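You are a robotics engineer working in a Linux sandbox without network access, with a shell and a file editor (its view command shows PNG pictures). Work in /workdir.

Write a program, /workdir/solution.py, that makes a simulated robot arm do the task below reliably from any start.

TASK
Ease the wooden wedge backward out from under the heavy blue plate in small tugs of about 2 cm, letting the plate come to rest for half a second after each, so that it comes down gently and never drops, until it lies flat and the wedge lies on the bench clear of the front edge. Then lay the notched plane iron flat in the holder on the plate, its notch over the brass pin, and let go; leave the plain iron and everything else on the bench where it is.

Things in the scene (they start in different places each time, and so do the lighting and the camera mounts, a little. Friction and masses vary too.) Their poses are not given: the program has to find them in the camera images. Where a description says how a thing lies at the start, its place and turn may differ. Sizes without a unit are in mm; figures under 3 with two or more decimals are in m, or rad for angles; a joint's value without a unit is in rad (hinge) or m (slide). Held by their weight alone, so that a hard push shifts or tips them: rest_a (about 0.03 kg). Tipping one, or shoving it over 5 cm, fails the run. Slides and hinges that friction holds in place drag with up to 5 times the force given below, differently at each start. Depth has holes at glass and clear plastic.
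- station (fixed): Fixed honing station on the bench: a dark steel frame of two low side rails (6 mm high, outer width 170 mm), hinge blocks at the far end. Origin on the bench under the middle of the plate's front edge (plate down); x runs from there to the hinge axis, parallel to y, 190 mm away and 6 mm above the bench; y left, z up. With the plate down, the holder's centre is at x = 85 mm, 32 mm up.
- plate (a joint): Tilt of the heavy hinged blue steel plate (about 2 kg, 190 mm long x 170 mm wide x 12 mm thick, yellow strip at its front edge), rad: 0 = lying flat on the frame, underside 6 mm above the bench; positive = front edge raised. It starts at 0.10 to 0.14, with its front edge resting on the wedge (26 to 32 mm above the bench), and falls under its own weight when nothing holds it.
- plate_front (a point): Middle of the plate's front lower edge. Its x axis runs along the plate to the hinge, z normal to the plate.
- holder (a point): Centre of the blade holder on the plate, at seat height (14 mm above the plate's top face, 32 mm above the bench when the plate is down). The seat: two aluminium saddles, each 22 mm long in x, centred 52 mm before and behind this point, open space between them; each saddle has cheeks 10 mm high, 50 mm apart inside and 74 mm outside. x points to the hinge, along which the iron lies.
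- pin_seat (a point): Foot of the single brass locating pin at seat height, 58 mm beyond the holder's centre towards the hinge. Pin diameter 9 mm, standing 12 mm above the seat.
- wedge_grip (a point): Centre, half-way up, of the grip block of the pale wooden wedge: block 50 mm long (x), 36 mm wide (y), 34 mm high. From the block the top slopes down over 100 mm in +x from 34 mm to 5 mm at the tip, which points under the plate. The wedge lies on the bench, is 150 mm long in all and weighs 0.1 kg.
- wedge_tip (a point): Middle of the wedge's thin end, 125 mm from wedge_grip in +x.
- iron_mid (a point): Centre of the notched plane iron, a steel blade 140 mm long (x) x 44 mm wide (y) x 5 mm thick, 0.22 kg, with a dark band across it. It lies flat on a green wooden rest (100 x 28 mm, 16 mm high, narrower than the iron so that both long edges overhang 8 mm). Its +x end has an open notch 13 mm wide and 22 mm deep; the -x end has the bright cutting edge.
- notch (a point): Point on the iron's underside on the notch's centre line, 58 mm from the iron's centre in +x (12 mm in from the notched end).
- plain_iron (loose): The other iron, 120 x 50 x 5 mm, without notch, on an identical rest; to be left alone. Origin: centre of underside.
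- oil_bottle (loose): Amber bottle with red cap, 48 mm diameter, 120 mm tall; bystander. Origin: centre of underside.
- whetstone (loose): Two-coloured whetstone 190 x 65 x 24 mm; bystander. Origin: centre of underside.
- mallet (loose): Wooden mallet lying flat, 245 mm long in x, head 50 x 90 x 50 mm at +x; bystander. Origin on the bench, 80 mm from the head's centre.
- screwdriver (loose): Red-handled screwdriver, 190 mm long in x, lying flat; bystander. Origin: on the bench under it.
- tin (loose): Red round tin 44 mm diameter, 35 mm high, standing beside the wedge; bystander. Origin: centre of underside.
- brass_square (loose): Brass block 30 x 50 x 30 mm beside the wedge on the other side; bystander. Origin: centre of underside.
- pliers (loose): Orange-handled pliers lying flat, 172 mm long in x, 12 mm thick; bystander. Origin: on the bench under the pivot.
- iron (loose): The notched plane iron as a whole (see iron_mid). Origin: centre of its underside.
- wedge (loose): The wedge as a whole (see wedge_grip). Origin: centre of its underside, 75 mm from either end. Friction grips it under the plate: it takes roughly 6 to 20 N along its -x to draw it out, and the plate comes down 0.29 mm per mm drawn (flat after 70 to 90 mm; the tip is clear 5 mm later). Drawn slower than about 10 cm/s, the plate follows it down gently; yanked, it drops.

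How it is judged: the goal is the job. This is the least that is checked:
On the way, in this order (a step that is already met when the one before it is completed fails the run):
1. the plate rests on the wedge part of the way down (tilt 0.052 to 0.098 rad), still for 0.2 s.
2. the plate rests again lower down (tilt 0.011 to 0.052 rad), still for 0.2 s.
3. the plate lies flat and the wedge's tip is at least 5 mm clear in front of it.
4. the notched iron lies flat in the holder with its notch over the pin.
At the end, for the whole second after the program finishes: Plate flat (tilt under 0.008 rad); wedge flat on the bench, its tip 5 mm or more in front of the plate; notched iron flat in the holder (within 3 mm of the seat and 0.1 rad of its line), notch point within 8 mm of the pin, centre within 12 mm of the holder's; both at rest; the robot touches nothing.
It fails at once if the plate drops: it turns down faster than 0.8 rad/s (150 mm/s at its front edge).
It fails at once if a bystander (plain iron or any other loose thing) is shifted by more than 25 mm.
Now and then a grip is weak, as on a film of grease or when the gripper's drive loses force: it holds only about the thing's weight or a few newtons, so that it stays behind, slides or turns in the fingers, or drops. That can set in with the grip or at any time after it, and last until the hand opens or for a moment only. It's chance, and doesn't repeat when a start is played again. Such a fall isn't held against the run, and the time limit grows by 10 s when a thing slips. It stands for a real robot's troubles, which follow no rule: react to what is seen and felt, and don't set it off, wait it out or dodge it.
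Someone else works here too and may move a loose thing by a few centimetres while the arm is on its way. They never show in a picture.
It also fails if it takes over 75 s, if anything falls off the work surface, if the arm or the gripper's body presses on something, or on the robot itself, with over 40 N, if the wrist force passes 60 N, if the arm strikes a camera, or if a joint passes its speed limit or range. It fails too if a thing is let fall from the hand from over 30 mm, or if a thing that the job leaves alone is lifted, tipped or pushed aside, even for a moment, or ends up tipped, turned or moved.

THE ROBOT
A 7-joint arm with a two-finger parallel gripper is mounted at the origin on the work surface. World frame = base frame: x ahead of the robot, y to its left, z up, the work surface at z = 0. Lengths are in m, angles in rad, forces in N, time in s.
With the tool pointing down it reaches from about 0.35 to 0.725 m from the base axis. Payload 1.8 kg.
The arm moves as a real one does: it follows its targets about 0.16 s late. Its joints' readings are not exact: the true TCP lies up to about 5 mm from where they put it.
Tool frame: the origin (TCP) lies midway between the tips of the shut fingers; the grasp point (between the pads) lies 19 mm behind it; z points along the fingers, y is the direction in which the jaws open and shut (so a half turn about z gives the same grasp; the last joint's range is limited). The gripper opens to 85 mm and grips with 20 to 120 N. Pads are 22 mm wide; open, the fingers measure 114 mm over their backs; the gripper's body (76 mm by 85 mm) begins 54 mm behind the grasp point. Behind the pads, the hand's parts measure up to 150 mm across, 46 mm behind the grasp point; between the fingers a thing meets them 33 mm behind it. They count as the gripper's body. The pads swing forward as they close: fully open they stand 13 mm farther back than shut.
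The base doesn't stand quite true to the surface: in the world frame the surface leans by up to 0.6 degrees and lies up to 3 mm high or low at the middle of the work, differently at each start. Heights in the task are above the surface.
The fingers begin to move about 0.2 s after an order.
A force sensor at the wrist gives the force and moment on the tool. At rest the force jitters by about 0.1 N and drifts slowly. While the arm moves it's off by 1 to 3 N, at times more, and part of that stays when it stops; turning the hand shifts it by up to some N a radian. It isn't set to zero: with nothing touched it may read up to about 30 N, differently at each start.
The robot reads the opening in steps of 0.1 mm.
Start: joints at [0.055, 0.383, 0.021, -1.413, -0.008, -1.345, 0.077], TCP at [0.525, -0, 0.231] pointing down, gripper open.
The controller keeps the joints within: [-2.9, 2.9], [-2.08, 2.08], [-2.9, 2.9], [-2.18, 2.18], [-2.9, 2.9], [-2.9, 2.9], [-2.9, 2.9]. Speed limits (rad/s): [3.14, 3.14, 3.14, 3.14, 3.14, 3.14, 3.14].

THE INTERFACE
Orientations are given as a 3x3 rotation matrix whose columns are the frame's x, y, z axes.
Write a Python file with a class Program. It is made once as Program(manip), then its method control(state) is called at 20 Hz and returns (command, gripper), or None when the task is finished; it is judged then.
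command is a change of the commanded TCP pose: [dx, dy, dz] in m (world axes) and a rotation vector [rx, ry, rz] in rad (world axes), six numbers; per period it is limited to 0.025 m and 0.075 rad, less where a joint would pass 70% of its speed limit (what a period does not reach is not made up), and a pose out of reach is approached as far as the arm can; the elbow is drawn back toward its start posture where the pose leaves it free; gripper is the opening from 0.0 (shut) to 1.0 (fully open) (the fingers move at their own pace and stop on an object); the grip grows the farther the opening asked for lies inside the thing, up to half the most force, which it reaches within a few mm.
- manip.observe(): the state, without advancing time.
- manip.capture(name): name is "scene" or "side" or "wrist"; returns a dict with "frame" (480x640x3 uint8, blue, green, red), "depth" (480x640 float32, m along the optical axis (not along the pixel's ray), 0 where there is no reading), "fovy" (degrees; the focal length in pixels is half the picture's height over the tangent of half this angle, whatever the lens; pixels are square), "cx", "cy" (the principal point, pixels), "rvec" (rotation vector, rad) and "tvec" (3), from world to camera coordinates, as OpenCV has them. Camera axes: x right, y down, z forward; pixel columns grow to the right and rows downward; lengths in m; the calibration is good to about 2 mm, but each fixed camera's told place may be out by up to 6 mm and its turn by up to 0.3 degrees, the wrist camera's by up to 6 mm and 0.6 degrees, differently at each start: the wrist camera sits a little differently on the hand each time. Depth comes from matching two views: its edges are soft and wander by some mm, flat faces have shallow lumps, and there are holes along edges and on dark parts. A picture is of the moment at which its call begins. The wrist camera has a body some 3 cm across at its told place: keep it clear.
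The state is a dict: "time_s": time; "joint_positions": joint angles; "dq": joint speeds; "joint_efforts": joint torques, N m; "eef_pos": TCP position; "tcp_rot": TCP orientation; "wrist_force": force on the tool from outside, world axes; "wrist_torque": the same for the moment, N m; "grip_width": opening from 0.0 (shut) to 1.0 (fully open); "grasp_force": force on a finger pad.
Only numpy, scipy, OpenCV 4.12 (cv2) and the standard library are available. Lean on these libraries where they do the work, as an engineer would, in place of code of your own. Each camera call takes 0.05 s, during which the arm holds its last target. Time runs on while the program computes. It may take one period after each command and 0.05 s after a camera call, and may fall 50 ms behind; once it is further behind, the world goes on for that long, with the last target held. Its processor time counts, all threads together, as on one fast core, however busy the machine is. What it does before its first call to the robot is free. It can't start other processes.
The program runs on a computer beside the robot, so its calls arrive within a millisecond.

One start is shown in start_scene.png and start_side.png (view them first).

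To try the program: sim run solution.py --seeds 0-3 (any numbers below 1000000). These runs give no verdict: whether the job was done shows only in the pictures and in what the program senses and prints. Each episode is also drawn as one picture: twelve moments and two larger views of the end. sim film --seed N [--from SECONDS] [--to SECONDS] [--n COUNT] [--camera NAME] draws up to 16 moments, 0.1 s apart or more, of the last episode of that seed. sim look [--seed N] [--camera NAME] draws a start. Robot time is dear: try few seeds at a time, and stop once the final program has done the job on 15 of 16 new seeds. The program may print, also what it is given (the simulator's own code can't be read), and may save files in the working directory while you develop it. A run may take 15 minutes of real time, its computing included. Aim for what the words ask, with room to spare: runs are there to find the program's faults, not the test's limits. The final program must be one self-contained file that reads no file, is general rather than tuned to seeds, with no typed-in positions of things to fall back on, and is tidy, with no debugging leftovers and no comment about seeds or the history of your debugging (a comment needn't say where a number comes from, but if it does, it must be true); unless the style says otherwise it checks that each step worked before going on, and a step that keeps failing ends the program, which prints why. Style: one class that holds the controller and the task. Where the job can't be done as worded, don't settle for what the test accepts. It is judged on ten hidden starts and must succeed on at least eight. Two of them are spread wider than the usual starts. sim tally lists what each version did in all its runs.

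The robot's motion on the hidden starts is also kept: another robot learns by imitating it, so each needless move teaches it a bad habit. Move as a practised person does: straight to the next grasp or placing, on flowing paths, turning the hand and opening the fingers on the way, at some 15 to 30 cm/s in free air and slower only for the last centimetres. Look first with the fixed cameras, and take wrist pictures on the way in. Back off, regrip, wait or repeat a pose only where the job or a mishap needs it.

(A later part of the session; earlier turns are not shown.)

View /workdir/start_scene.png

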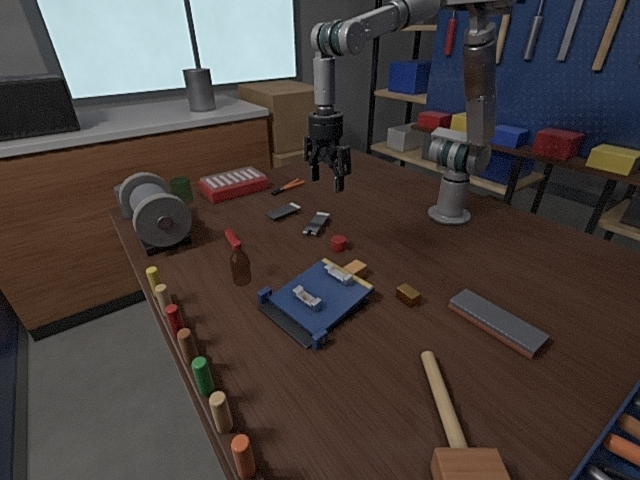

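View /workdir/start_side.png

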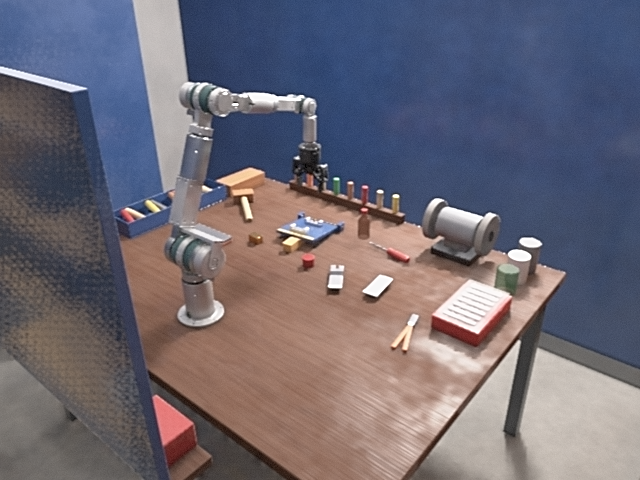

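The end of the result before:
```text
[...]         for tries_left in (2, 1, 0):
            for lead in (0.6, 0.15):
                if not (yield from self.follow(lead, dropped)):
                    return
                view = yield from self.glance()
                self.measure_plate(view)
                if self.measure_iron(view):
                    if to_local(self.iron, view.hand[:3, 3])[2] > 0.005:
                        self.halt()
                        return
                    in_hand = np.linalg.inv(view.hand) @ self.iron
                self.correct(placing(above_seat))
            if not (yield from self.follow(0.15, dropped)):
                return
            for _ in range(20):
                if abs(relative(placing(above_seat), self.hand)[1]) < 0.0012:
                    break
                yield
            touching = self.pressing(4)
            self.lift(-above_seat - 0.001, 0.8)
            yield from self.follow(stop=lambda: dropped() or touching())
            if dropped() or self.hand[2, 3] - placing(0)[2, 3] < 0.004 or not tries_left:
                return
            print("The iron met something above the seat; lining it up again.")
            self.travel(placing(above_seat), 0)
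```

```bash
cd /workdir; sim run solution.py --seeds 200-207
```

```text
seed 200: ran (18.15 s)
  peaks (forces smoothed over 0.04 s; joint_speed as a share of its limit): {'wrist_N': 10.62, 'joint_speed': 0.21}
  printed:
    Done: the wedge lies 13 mm clear of the plate and the iron is seated, its notch 0.6 mm from the pin.
seed 201: ran (17.95 s)
  peaks (forces smoothed over 0.04 s; joint_speed as a share of its limit): {'wrist_N': 10.05, 'joint_speed': 0.23}
  printed:
    Done: the wedge lies 14 mm clear of the plate and the iron is seated, its notch 0.7 mm from the pin.
seed 202: ran (19.95 s)
  peaks (forces smoothed over 0.04 s; joint_speed as a share of its limit): {'wrist_N': 8.51, 'joint_speed': 0.24}
  printed:
    Done: the wedge lies 16 mm clear of the plate and the iron is seated, its notch 0.5 mm from the pin.
seed 203: ran (19.95 s)
  peaks (forces smoothed over 0.04 s; joint_speed as a share of its limit): {'wrist_N': 10.52, 'joint_speed': 0.36}
  printed:
    Done: the wedge lies 22 mm clear of the plate and the iron is seated, its notch 0.4 mm from the pin.
seed 204: ran (24.75 s)
  peaks (forces smoothed over 0.04 s; joint_speed as a share of its limit): {'wrist_N': 7.75, 'joint_speed': 0.23}
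  printed:
    The wedge stayed behind; gripping it again.
    The wedge stayed behind; gripping it again.
    Done: the wedge lies 16 mm clear of the plate and the iron is seated, its notch 0.5 mm from the pin.
seed 205: ran (20.65 s)
  peaks (forces smoothed over 0.04 s; joint_speed as a share of its limit): {'wrist_N': 7.34, 'joint_speed': 0.24}
  printed:
    Done: the wedge lies 22 mm clear of the plate and the iron is seated, its notch 1.7 mm from the pin.
seed 206: ran (18.35 s)
  peaks (forces smoothed over 0.04 s; joint_speed as a share of its limit): {'wrist_N': 10.27, 'joint_speed': 0.27}
  printed:
    Done: the wedge lies 23 mm clear of the plate and the iron is seated, its notch 0.2 mm from the pin.
seed 207: ran (17.95 s)
  peaks (forces smoothed over 0.04 s; joint_speed as a share of its limit): {'wrist_N': 10.32, 'joint_speed': 0.24}
  printed:
    Done: the wedge lies 16 mm clear of the plate and the iron is seated, its notch 0.9 mm from the pin.
seed 200 drawn, picture: /workdir/pics/film_51_200.png
seed 201 drawn, picture: /workdir/pics/film_51_201.png
seed 202 drawn, picture: /workdir/pics/film_51_202.png
seed 203 drawn, picture: /workdir/pics/film_51_203.png
seed 204 drawn, picture: /workdir/pics/film_51_204.png
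seed 205 drawn, picture: /workdir/pics/film_51_205.png
seed 206 drawn, picture: /workdir/pics/film_51_206.png
seed 207 drawn, picture: /workdir/pics/film_51_207.png
8 run
```

```bash
cd /workdir; sim film --seed 204 --from 2 --to 15.5 --n 16 --camera wrist; cp $(ls -t pics/part* | head -1) a.png; sim run solution.py --seeds 208-215
```

View /workdir/a.png

```text
picture: /workdir/pics/part_2_204.png
seed 208: ran (18.5 s)
  peaks (forces smoothed over 0.04 s; joint_speed as a share of its limit): {'wrist_N': 11.32, 'joint_speed': 0.26}
  printed:
    Done: the wedge lies 11 mm clear of the plate and the iron is seated, its notch 0.4 mm from the pin.
seed 209: ran (17.45 s)
  peaks (forces smoothed over 0.04 s; joint_speed as a share of its limit): {'wrist_N': 10.97, 'joint_speed': 0.23}
  printed:
    Done: the wedge lies 10 mm clear of the plate and the iron is seated, its notch 0.3 mm from the pin.
seed 210: ran (18.3 s)
  peaks (forces smoothed over 0.04 s; joint_speed as a share of its limit): {'wrist_N': 13.17, 'joint_speed': 0.27}
  printed:
    Done: the wedge lies 14 mm clear of the plate and the iron is seated, its notch 0.2 mm from the pin.
seed 211: ran (20.2 s)
  peaks (forces smoothed over 0.04 s; joint_speed as a share of its limit): {'wrist_N': 9.55, 'joint_speed': 0.24}
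  printed:
    Done: the wedge lies 25 mm clear of the plate and the iron is seated, its notch 0.9 mm from the pin.
seed 212: ran (18.4 s)
  peaks (forces smoothed over 0.04 s; joint_speed as a share of its limit): {'wrist_N': 8.14, 'joint_speed': 0.28}
  printed:
    Done: the wedge lies 24 mm clear of the plate and the iron is seated, its notch 0.8 mm from the pin.
seed 213: ran (22.25 s)
  peaks (forces smoothed over 0.04 s; joint_speed as a share of its limit): {'wrist_N': 8.37, 'joint_speed': 0.2}
  printed:
    The wedge stayed behind; gripping it again.
    Done: the wedge lies 22 mm clear of the plate and the iron is seated, its notch 0.2 mm from the pin.
seed 214: ran (21.6 s)
  peaks (forces smoothed over 0.04 s; joint_speed as a share of its limit): {'wrist_N': 6.12, 'joint_speed': 0.26}
  printed:
    Done: the wedge lies 9 mm clear of the plate and the iron is seated, its notch 0.4 mm from the pin.
seed 215: ran (19.25 s)
  peaks (forces smoothed over 0.04 s; joint_speed as a share of its limit): {'wrist_N': 7.86, 'joint_speed': 0.21}
  printed:
    Done: the wedge lies 23 mm clear of the plate and the iron is seated, its notch 1.2 mm from the pin.
seed 208 drawn, picture: /workdir/pics/film_59_208.png
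seed 209 drawn, picture: /workdir/pics/film_59_209.png
seed 210 drawn, picture: /workdir/pics/film_59_210.png
seed 211 drawn, picture: /workdir/pics/film_59_211.png
seed 212 drawn, picture: /workdir/pics/film_59_212.png
seed 213 drawn, picture: /workdir/pics/film_59_213.png
seed 214 drawn, picture: /workdir/pics/film_59_214.png
seed 215 drawn, picture: /workdir/pics/film_59_215.png
8 run
```

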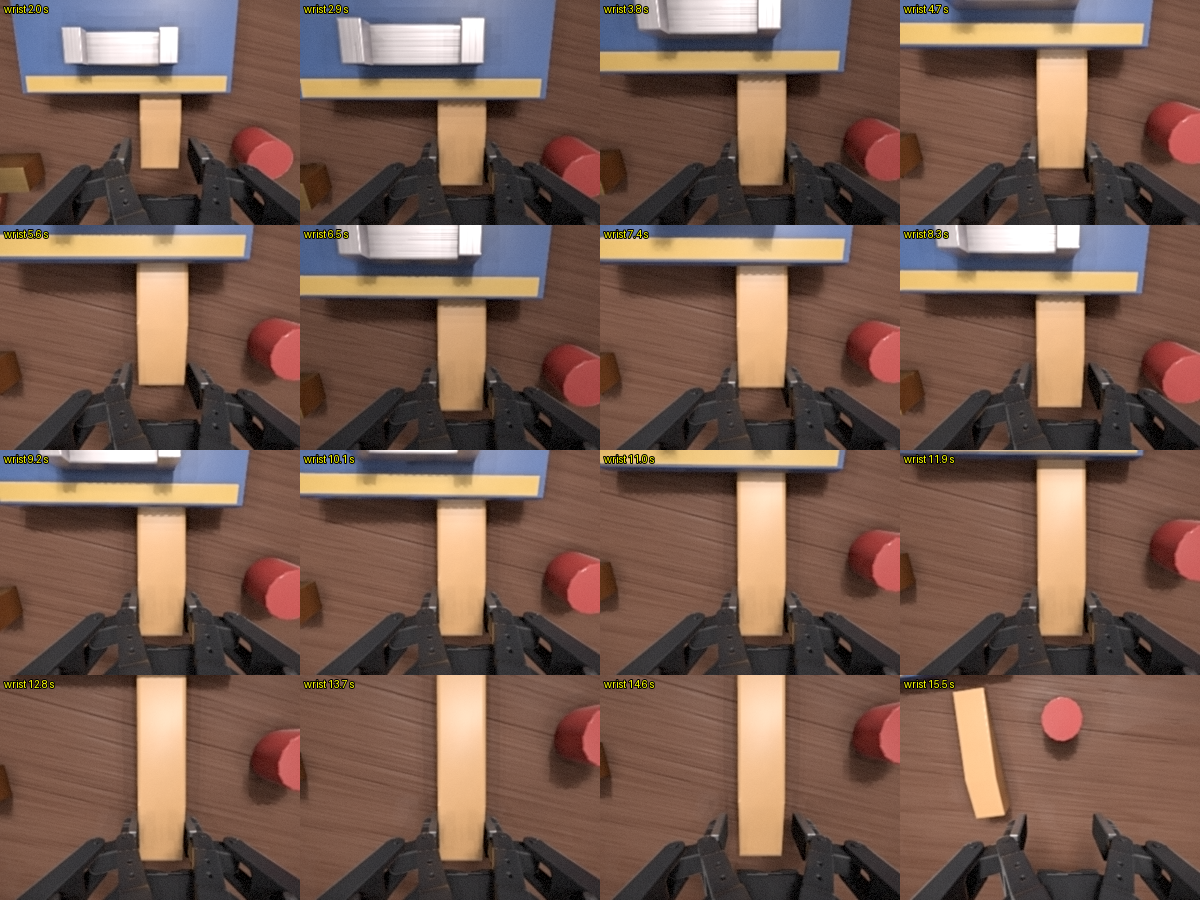

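```bash
cd /workdir; python3 - <<'E'
import cv2,glob,numpy as np
F=[cv2.imread(glob.glob(f'pics/film_*_{s}.png')[0]) for s in range(200,216)]
g=lambda L:np.vstack([np.hstack(L[i:i+4]) for i in range(0,16,4)])
cv2.imwrite('a.png',g([f[675:1125,60:540] for f in F]))
cv2.imwrite('b.png',g([cv2.resize(f[835:1015,790:1060],None,fx=1.8,fy=1.8,interpolation=cv2.INTER_CUBIC) for f in F]))
E
sim tally | tail -20
```

View /workdir/a.png

View /workdir/b.png

```text
versions 1-4: 10 runs
version 5, dev.py: 6 runs, on seeds 2-7; peak wrist force 11 N, highest fall 0 mm, largest shift of a thing to be left alone 0 mm
version 6, probe4.py: 1 runs, on seeds 4; peak wrist force 1 N, highest fall 0 mm, largest shift of a thing to be left alone 0 mm
version 7, i1.py: 1 runs, on seeds 2; peak wrist force 11 N, highest fall 0 mm, largest shift of a thing to be left alone 0 mm
version 8, i2.py: 1 runs, on seeds 3; peak wrist force 9 N, highest fall 62 mm, largest shift of a thing to be left alone 0 mm
version 9, i3.py: 1 runs, on seeds 8; peak wrist force 18 N, highest fall 0 mm, largest shift of a thing to be left alone 0 mm
version 10, i4.py: 1 runs, on seeds 9; peak wrist force 11 N, highest fall 22 mm, largest shift of a thing to be left alone 0 mm
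version 11, probe.py: 16 runs, on seeds 100-115; peak wrist force 1 N, highest fall 0 mm, largest shift of a thing to be left alone 0 mm
version 12, i1.py: 2 runs, on seeds 10-11; peak wrist force 45 N, highest fall 34 mm, largest shift of a thing to be left alone 1 mm
version 13, i2.py: 2 runs, on seeds 12-13; peak wrist force 39 N, highest fall 39 mm, largest shift of a thing to be left alone 57 mm
version 14, i1.py: 1 runs, on seeds 10; peak wrist force 18 N, highest fall 34 mm, largest shift of a thing to be left alone 2 mm
version 15, i2.py: 1 runs, on seeds 13; peak wrist force 18 N, highest fall 39 mm, largest shift of a thing to be left alone 8 mm
version 16, solution.py as it stands: 16 runs, on seeds 200-215; peak wrist force 13 N, highest fall 0 mm, largest shift of a thing to be left alone 17 mm
```

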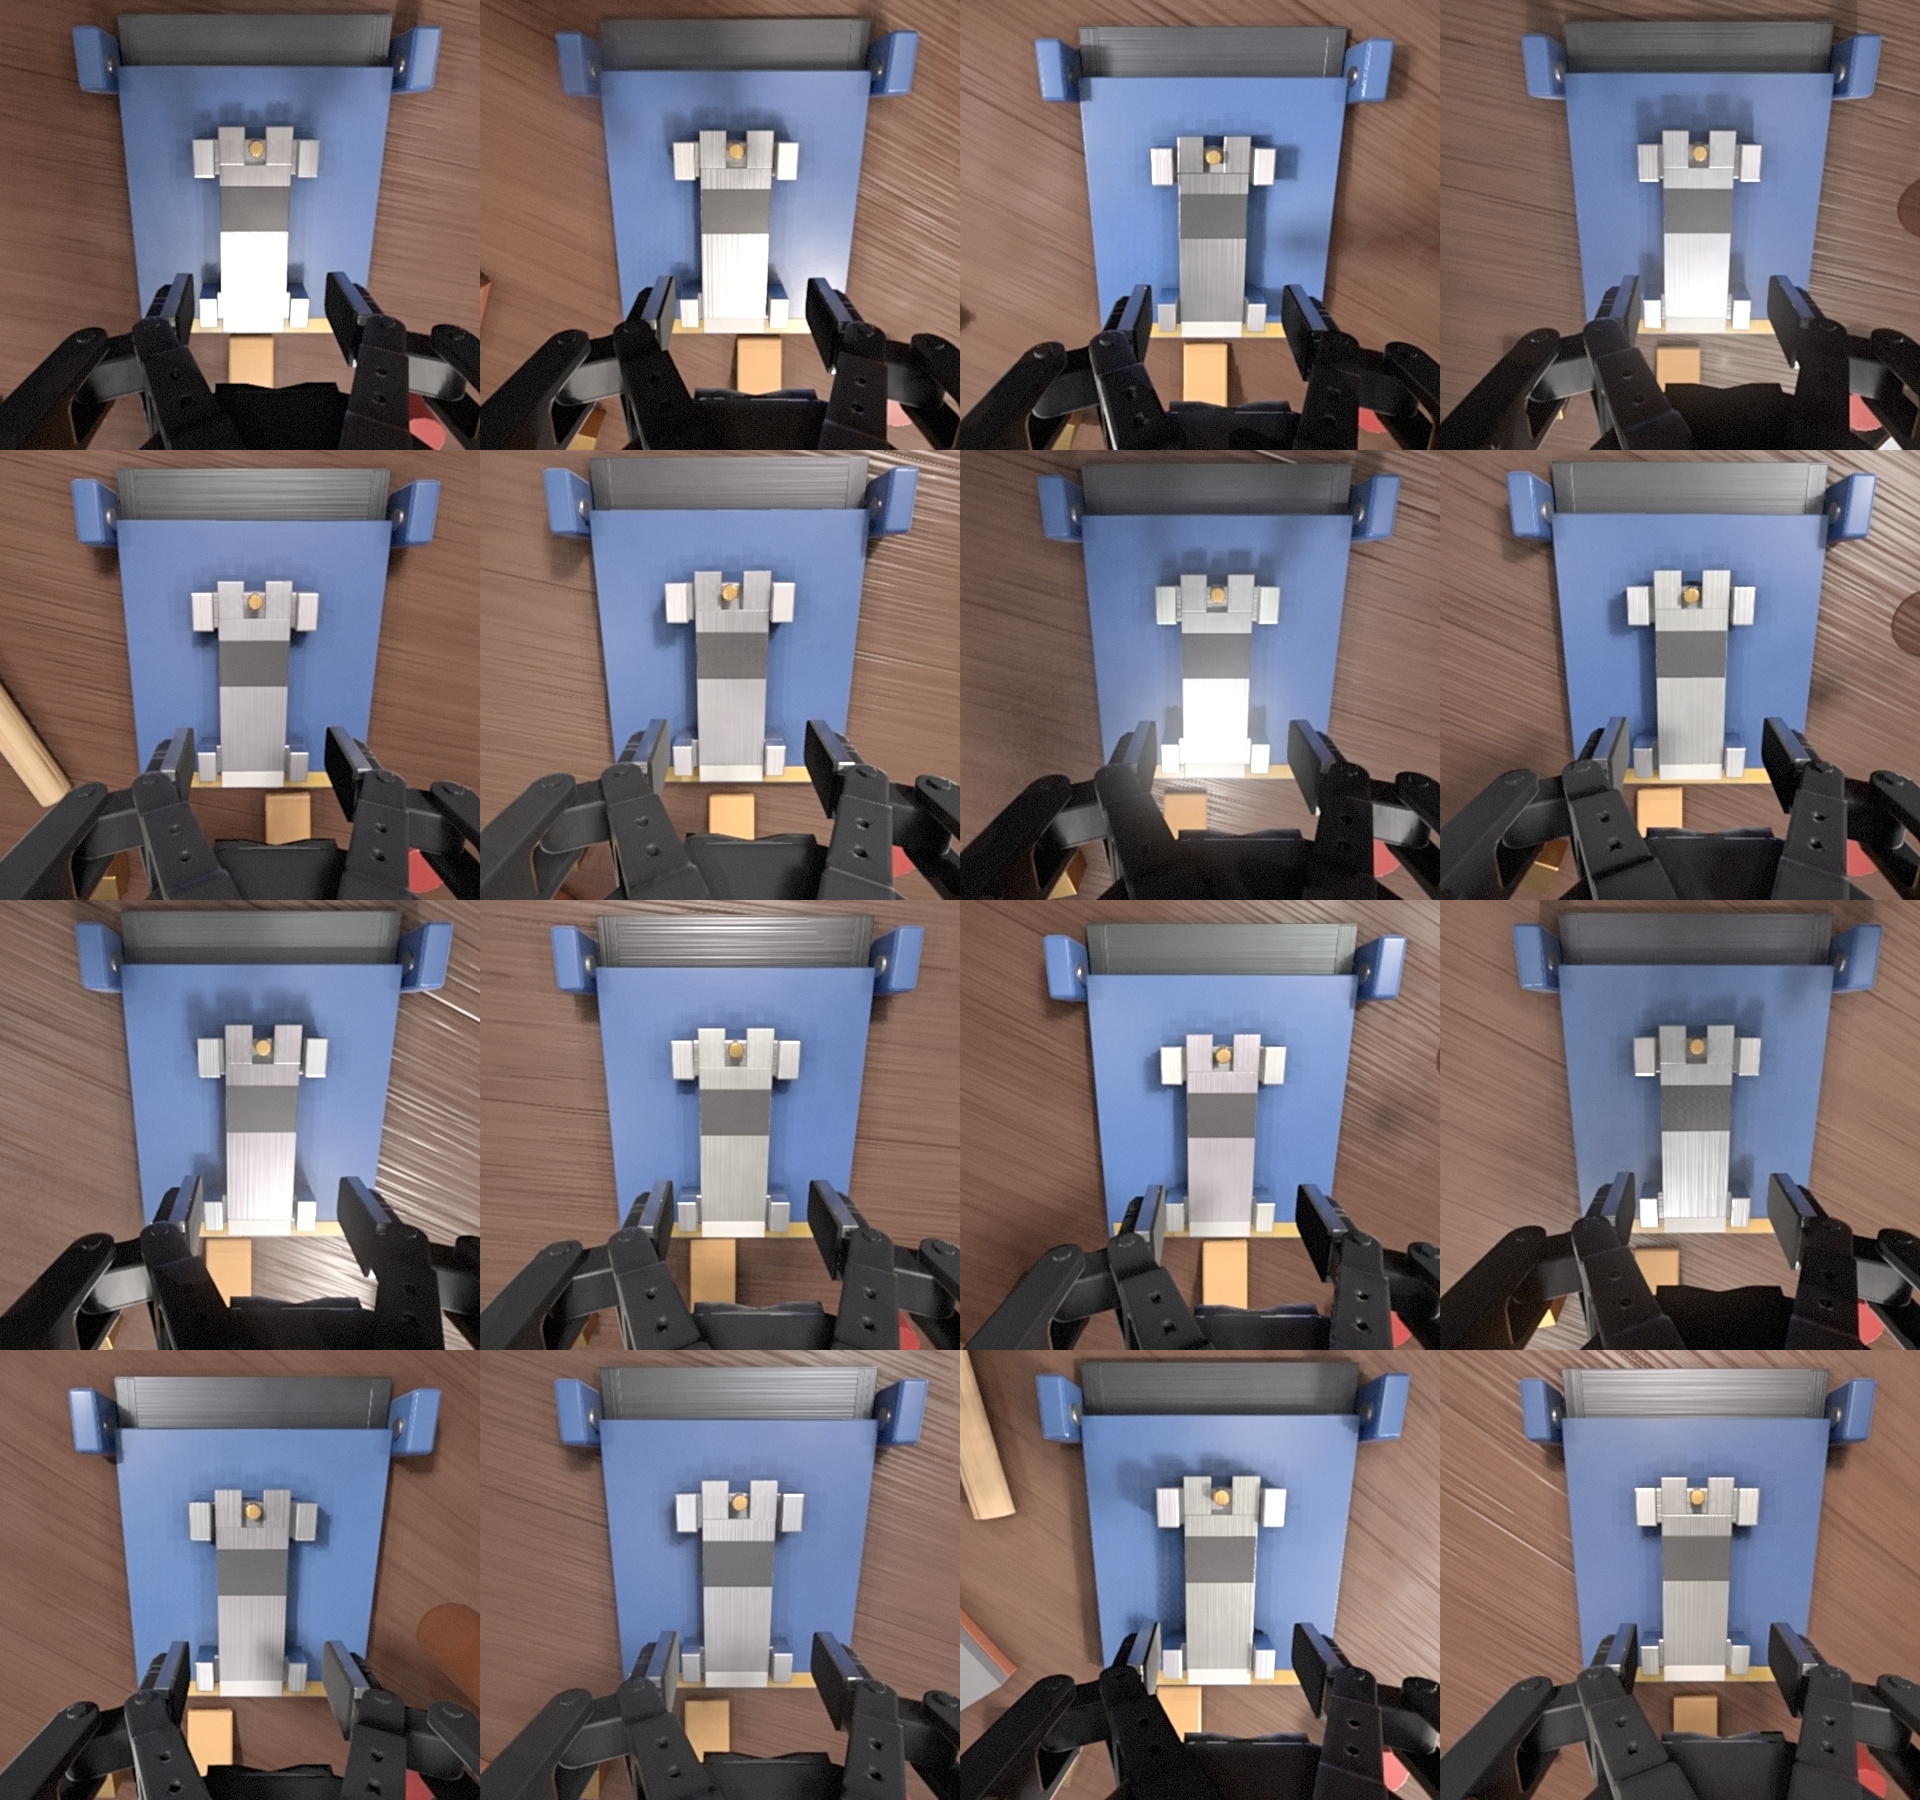

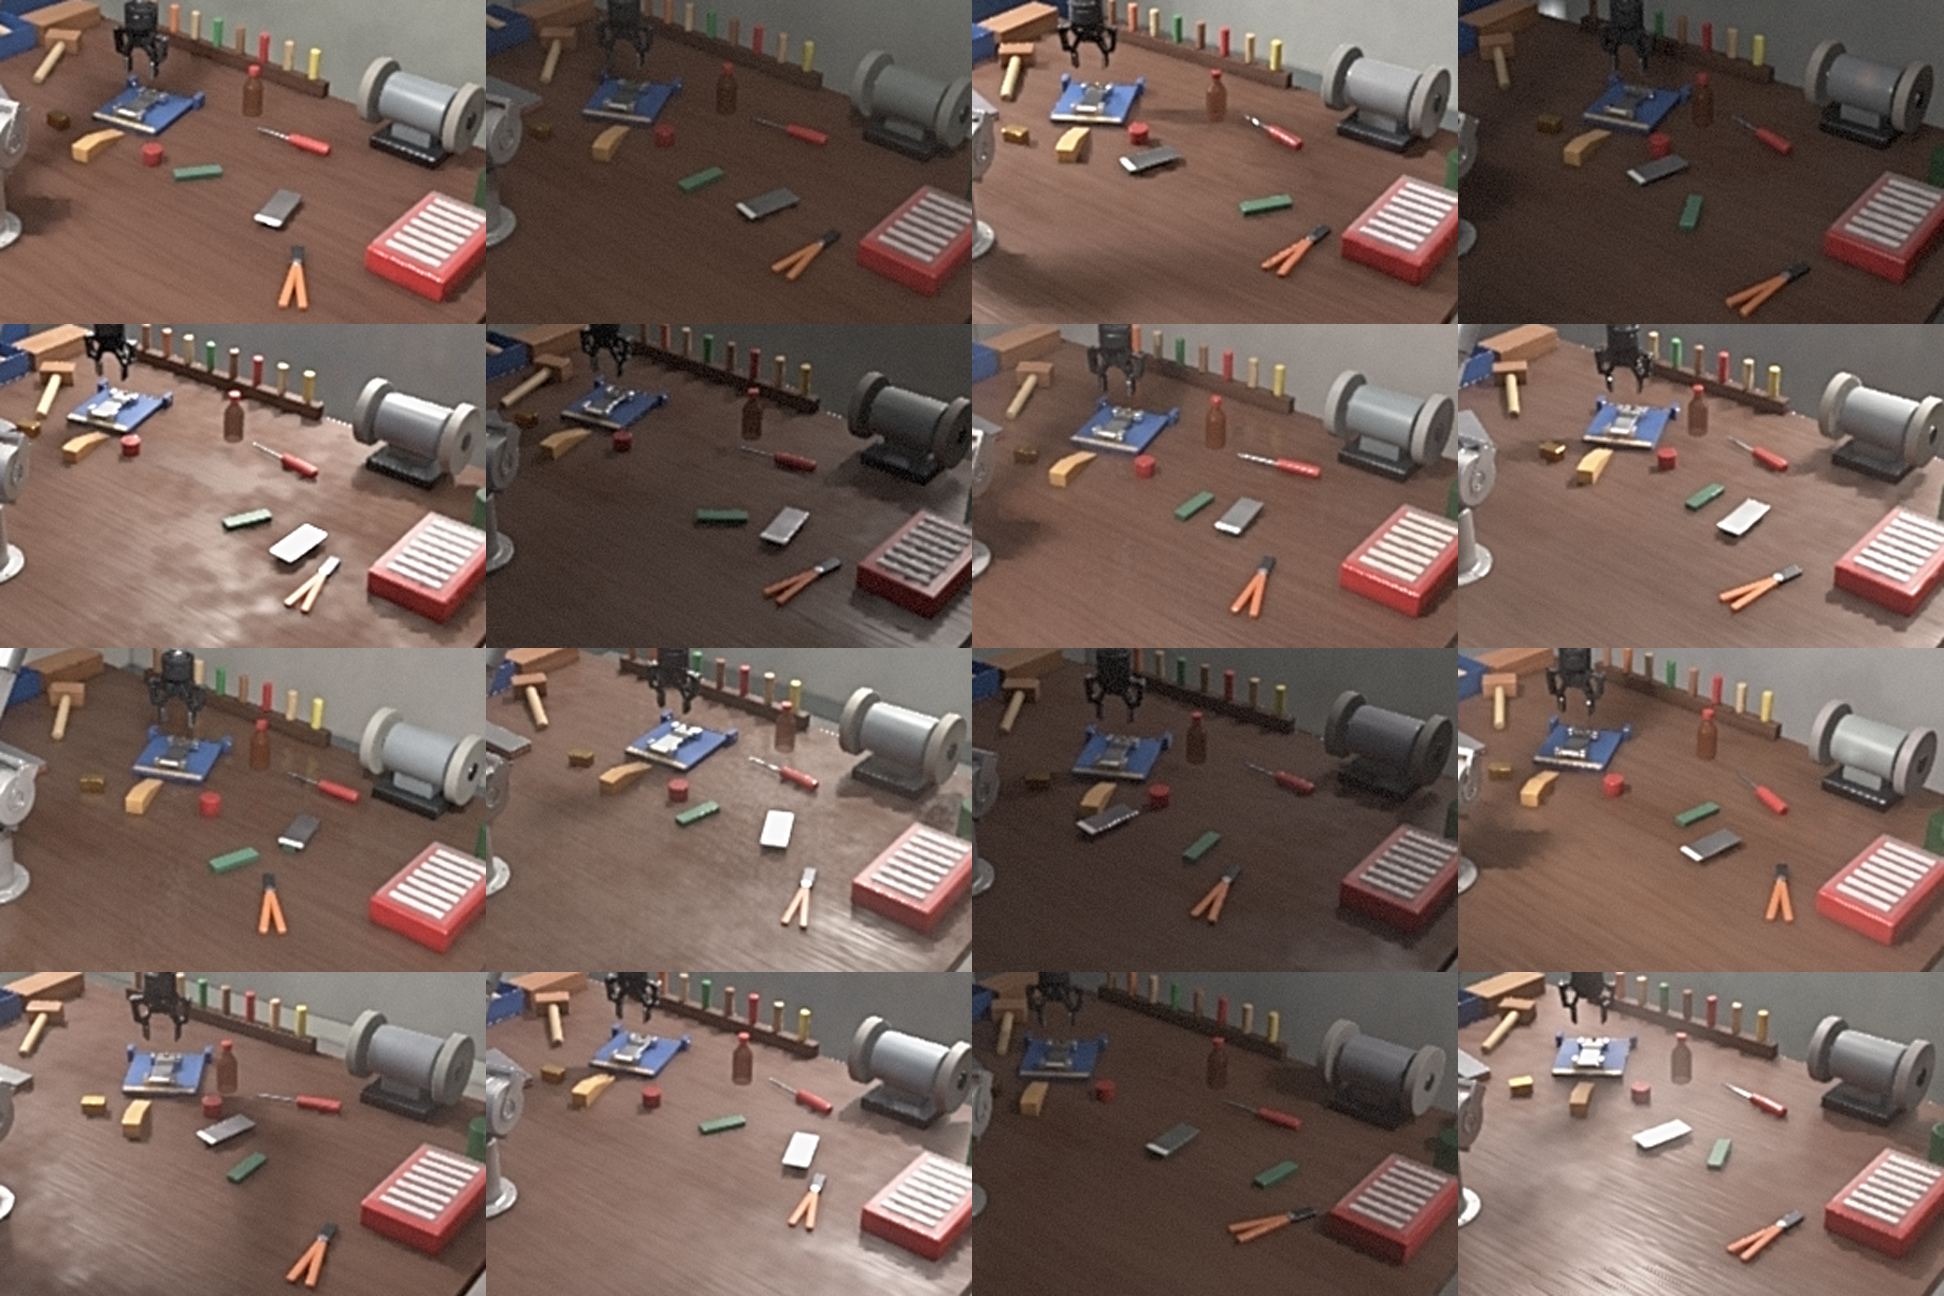

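```bash
cd /workdir; sim film --seed 210 --from 0 --to 10.5 --n 16 --camera wrist; cp $(ls -t pics/part* | head -1) a.png; sim look --seed 210 --camera scene; ls -t pics | head -2
```

View /workdir/a.png

View /workdir/pics/film_59_210.png

```text
picture: /workdir/pics/part_3_210.png
picture: /workdir/pics/look_1.png
look_1.png
part_3_210.png
```

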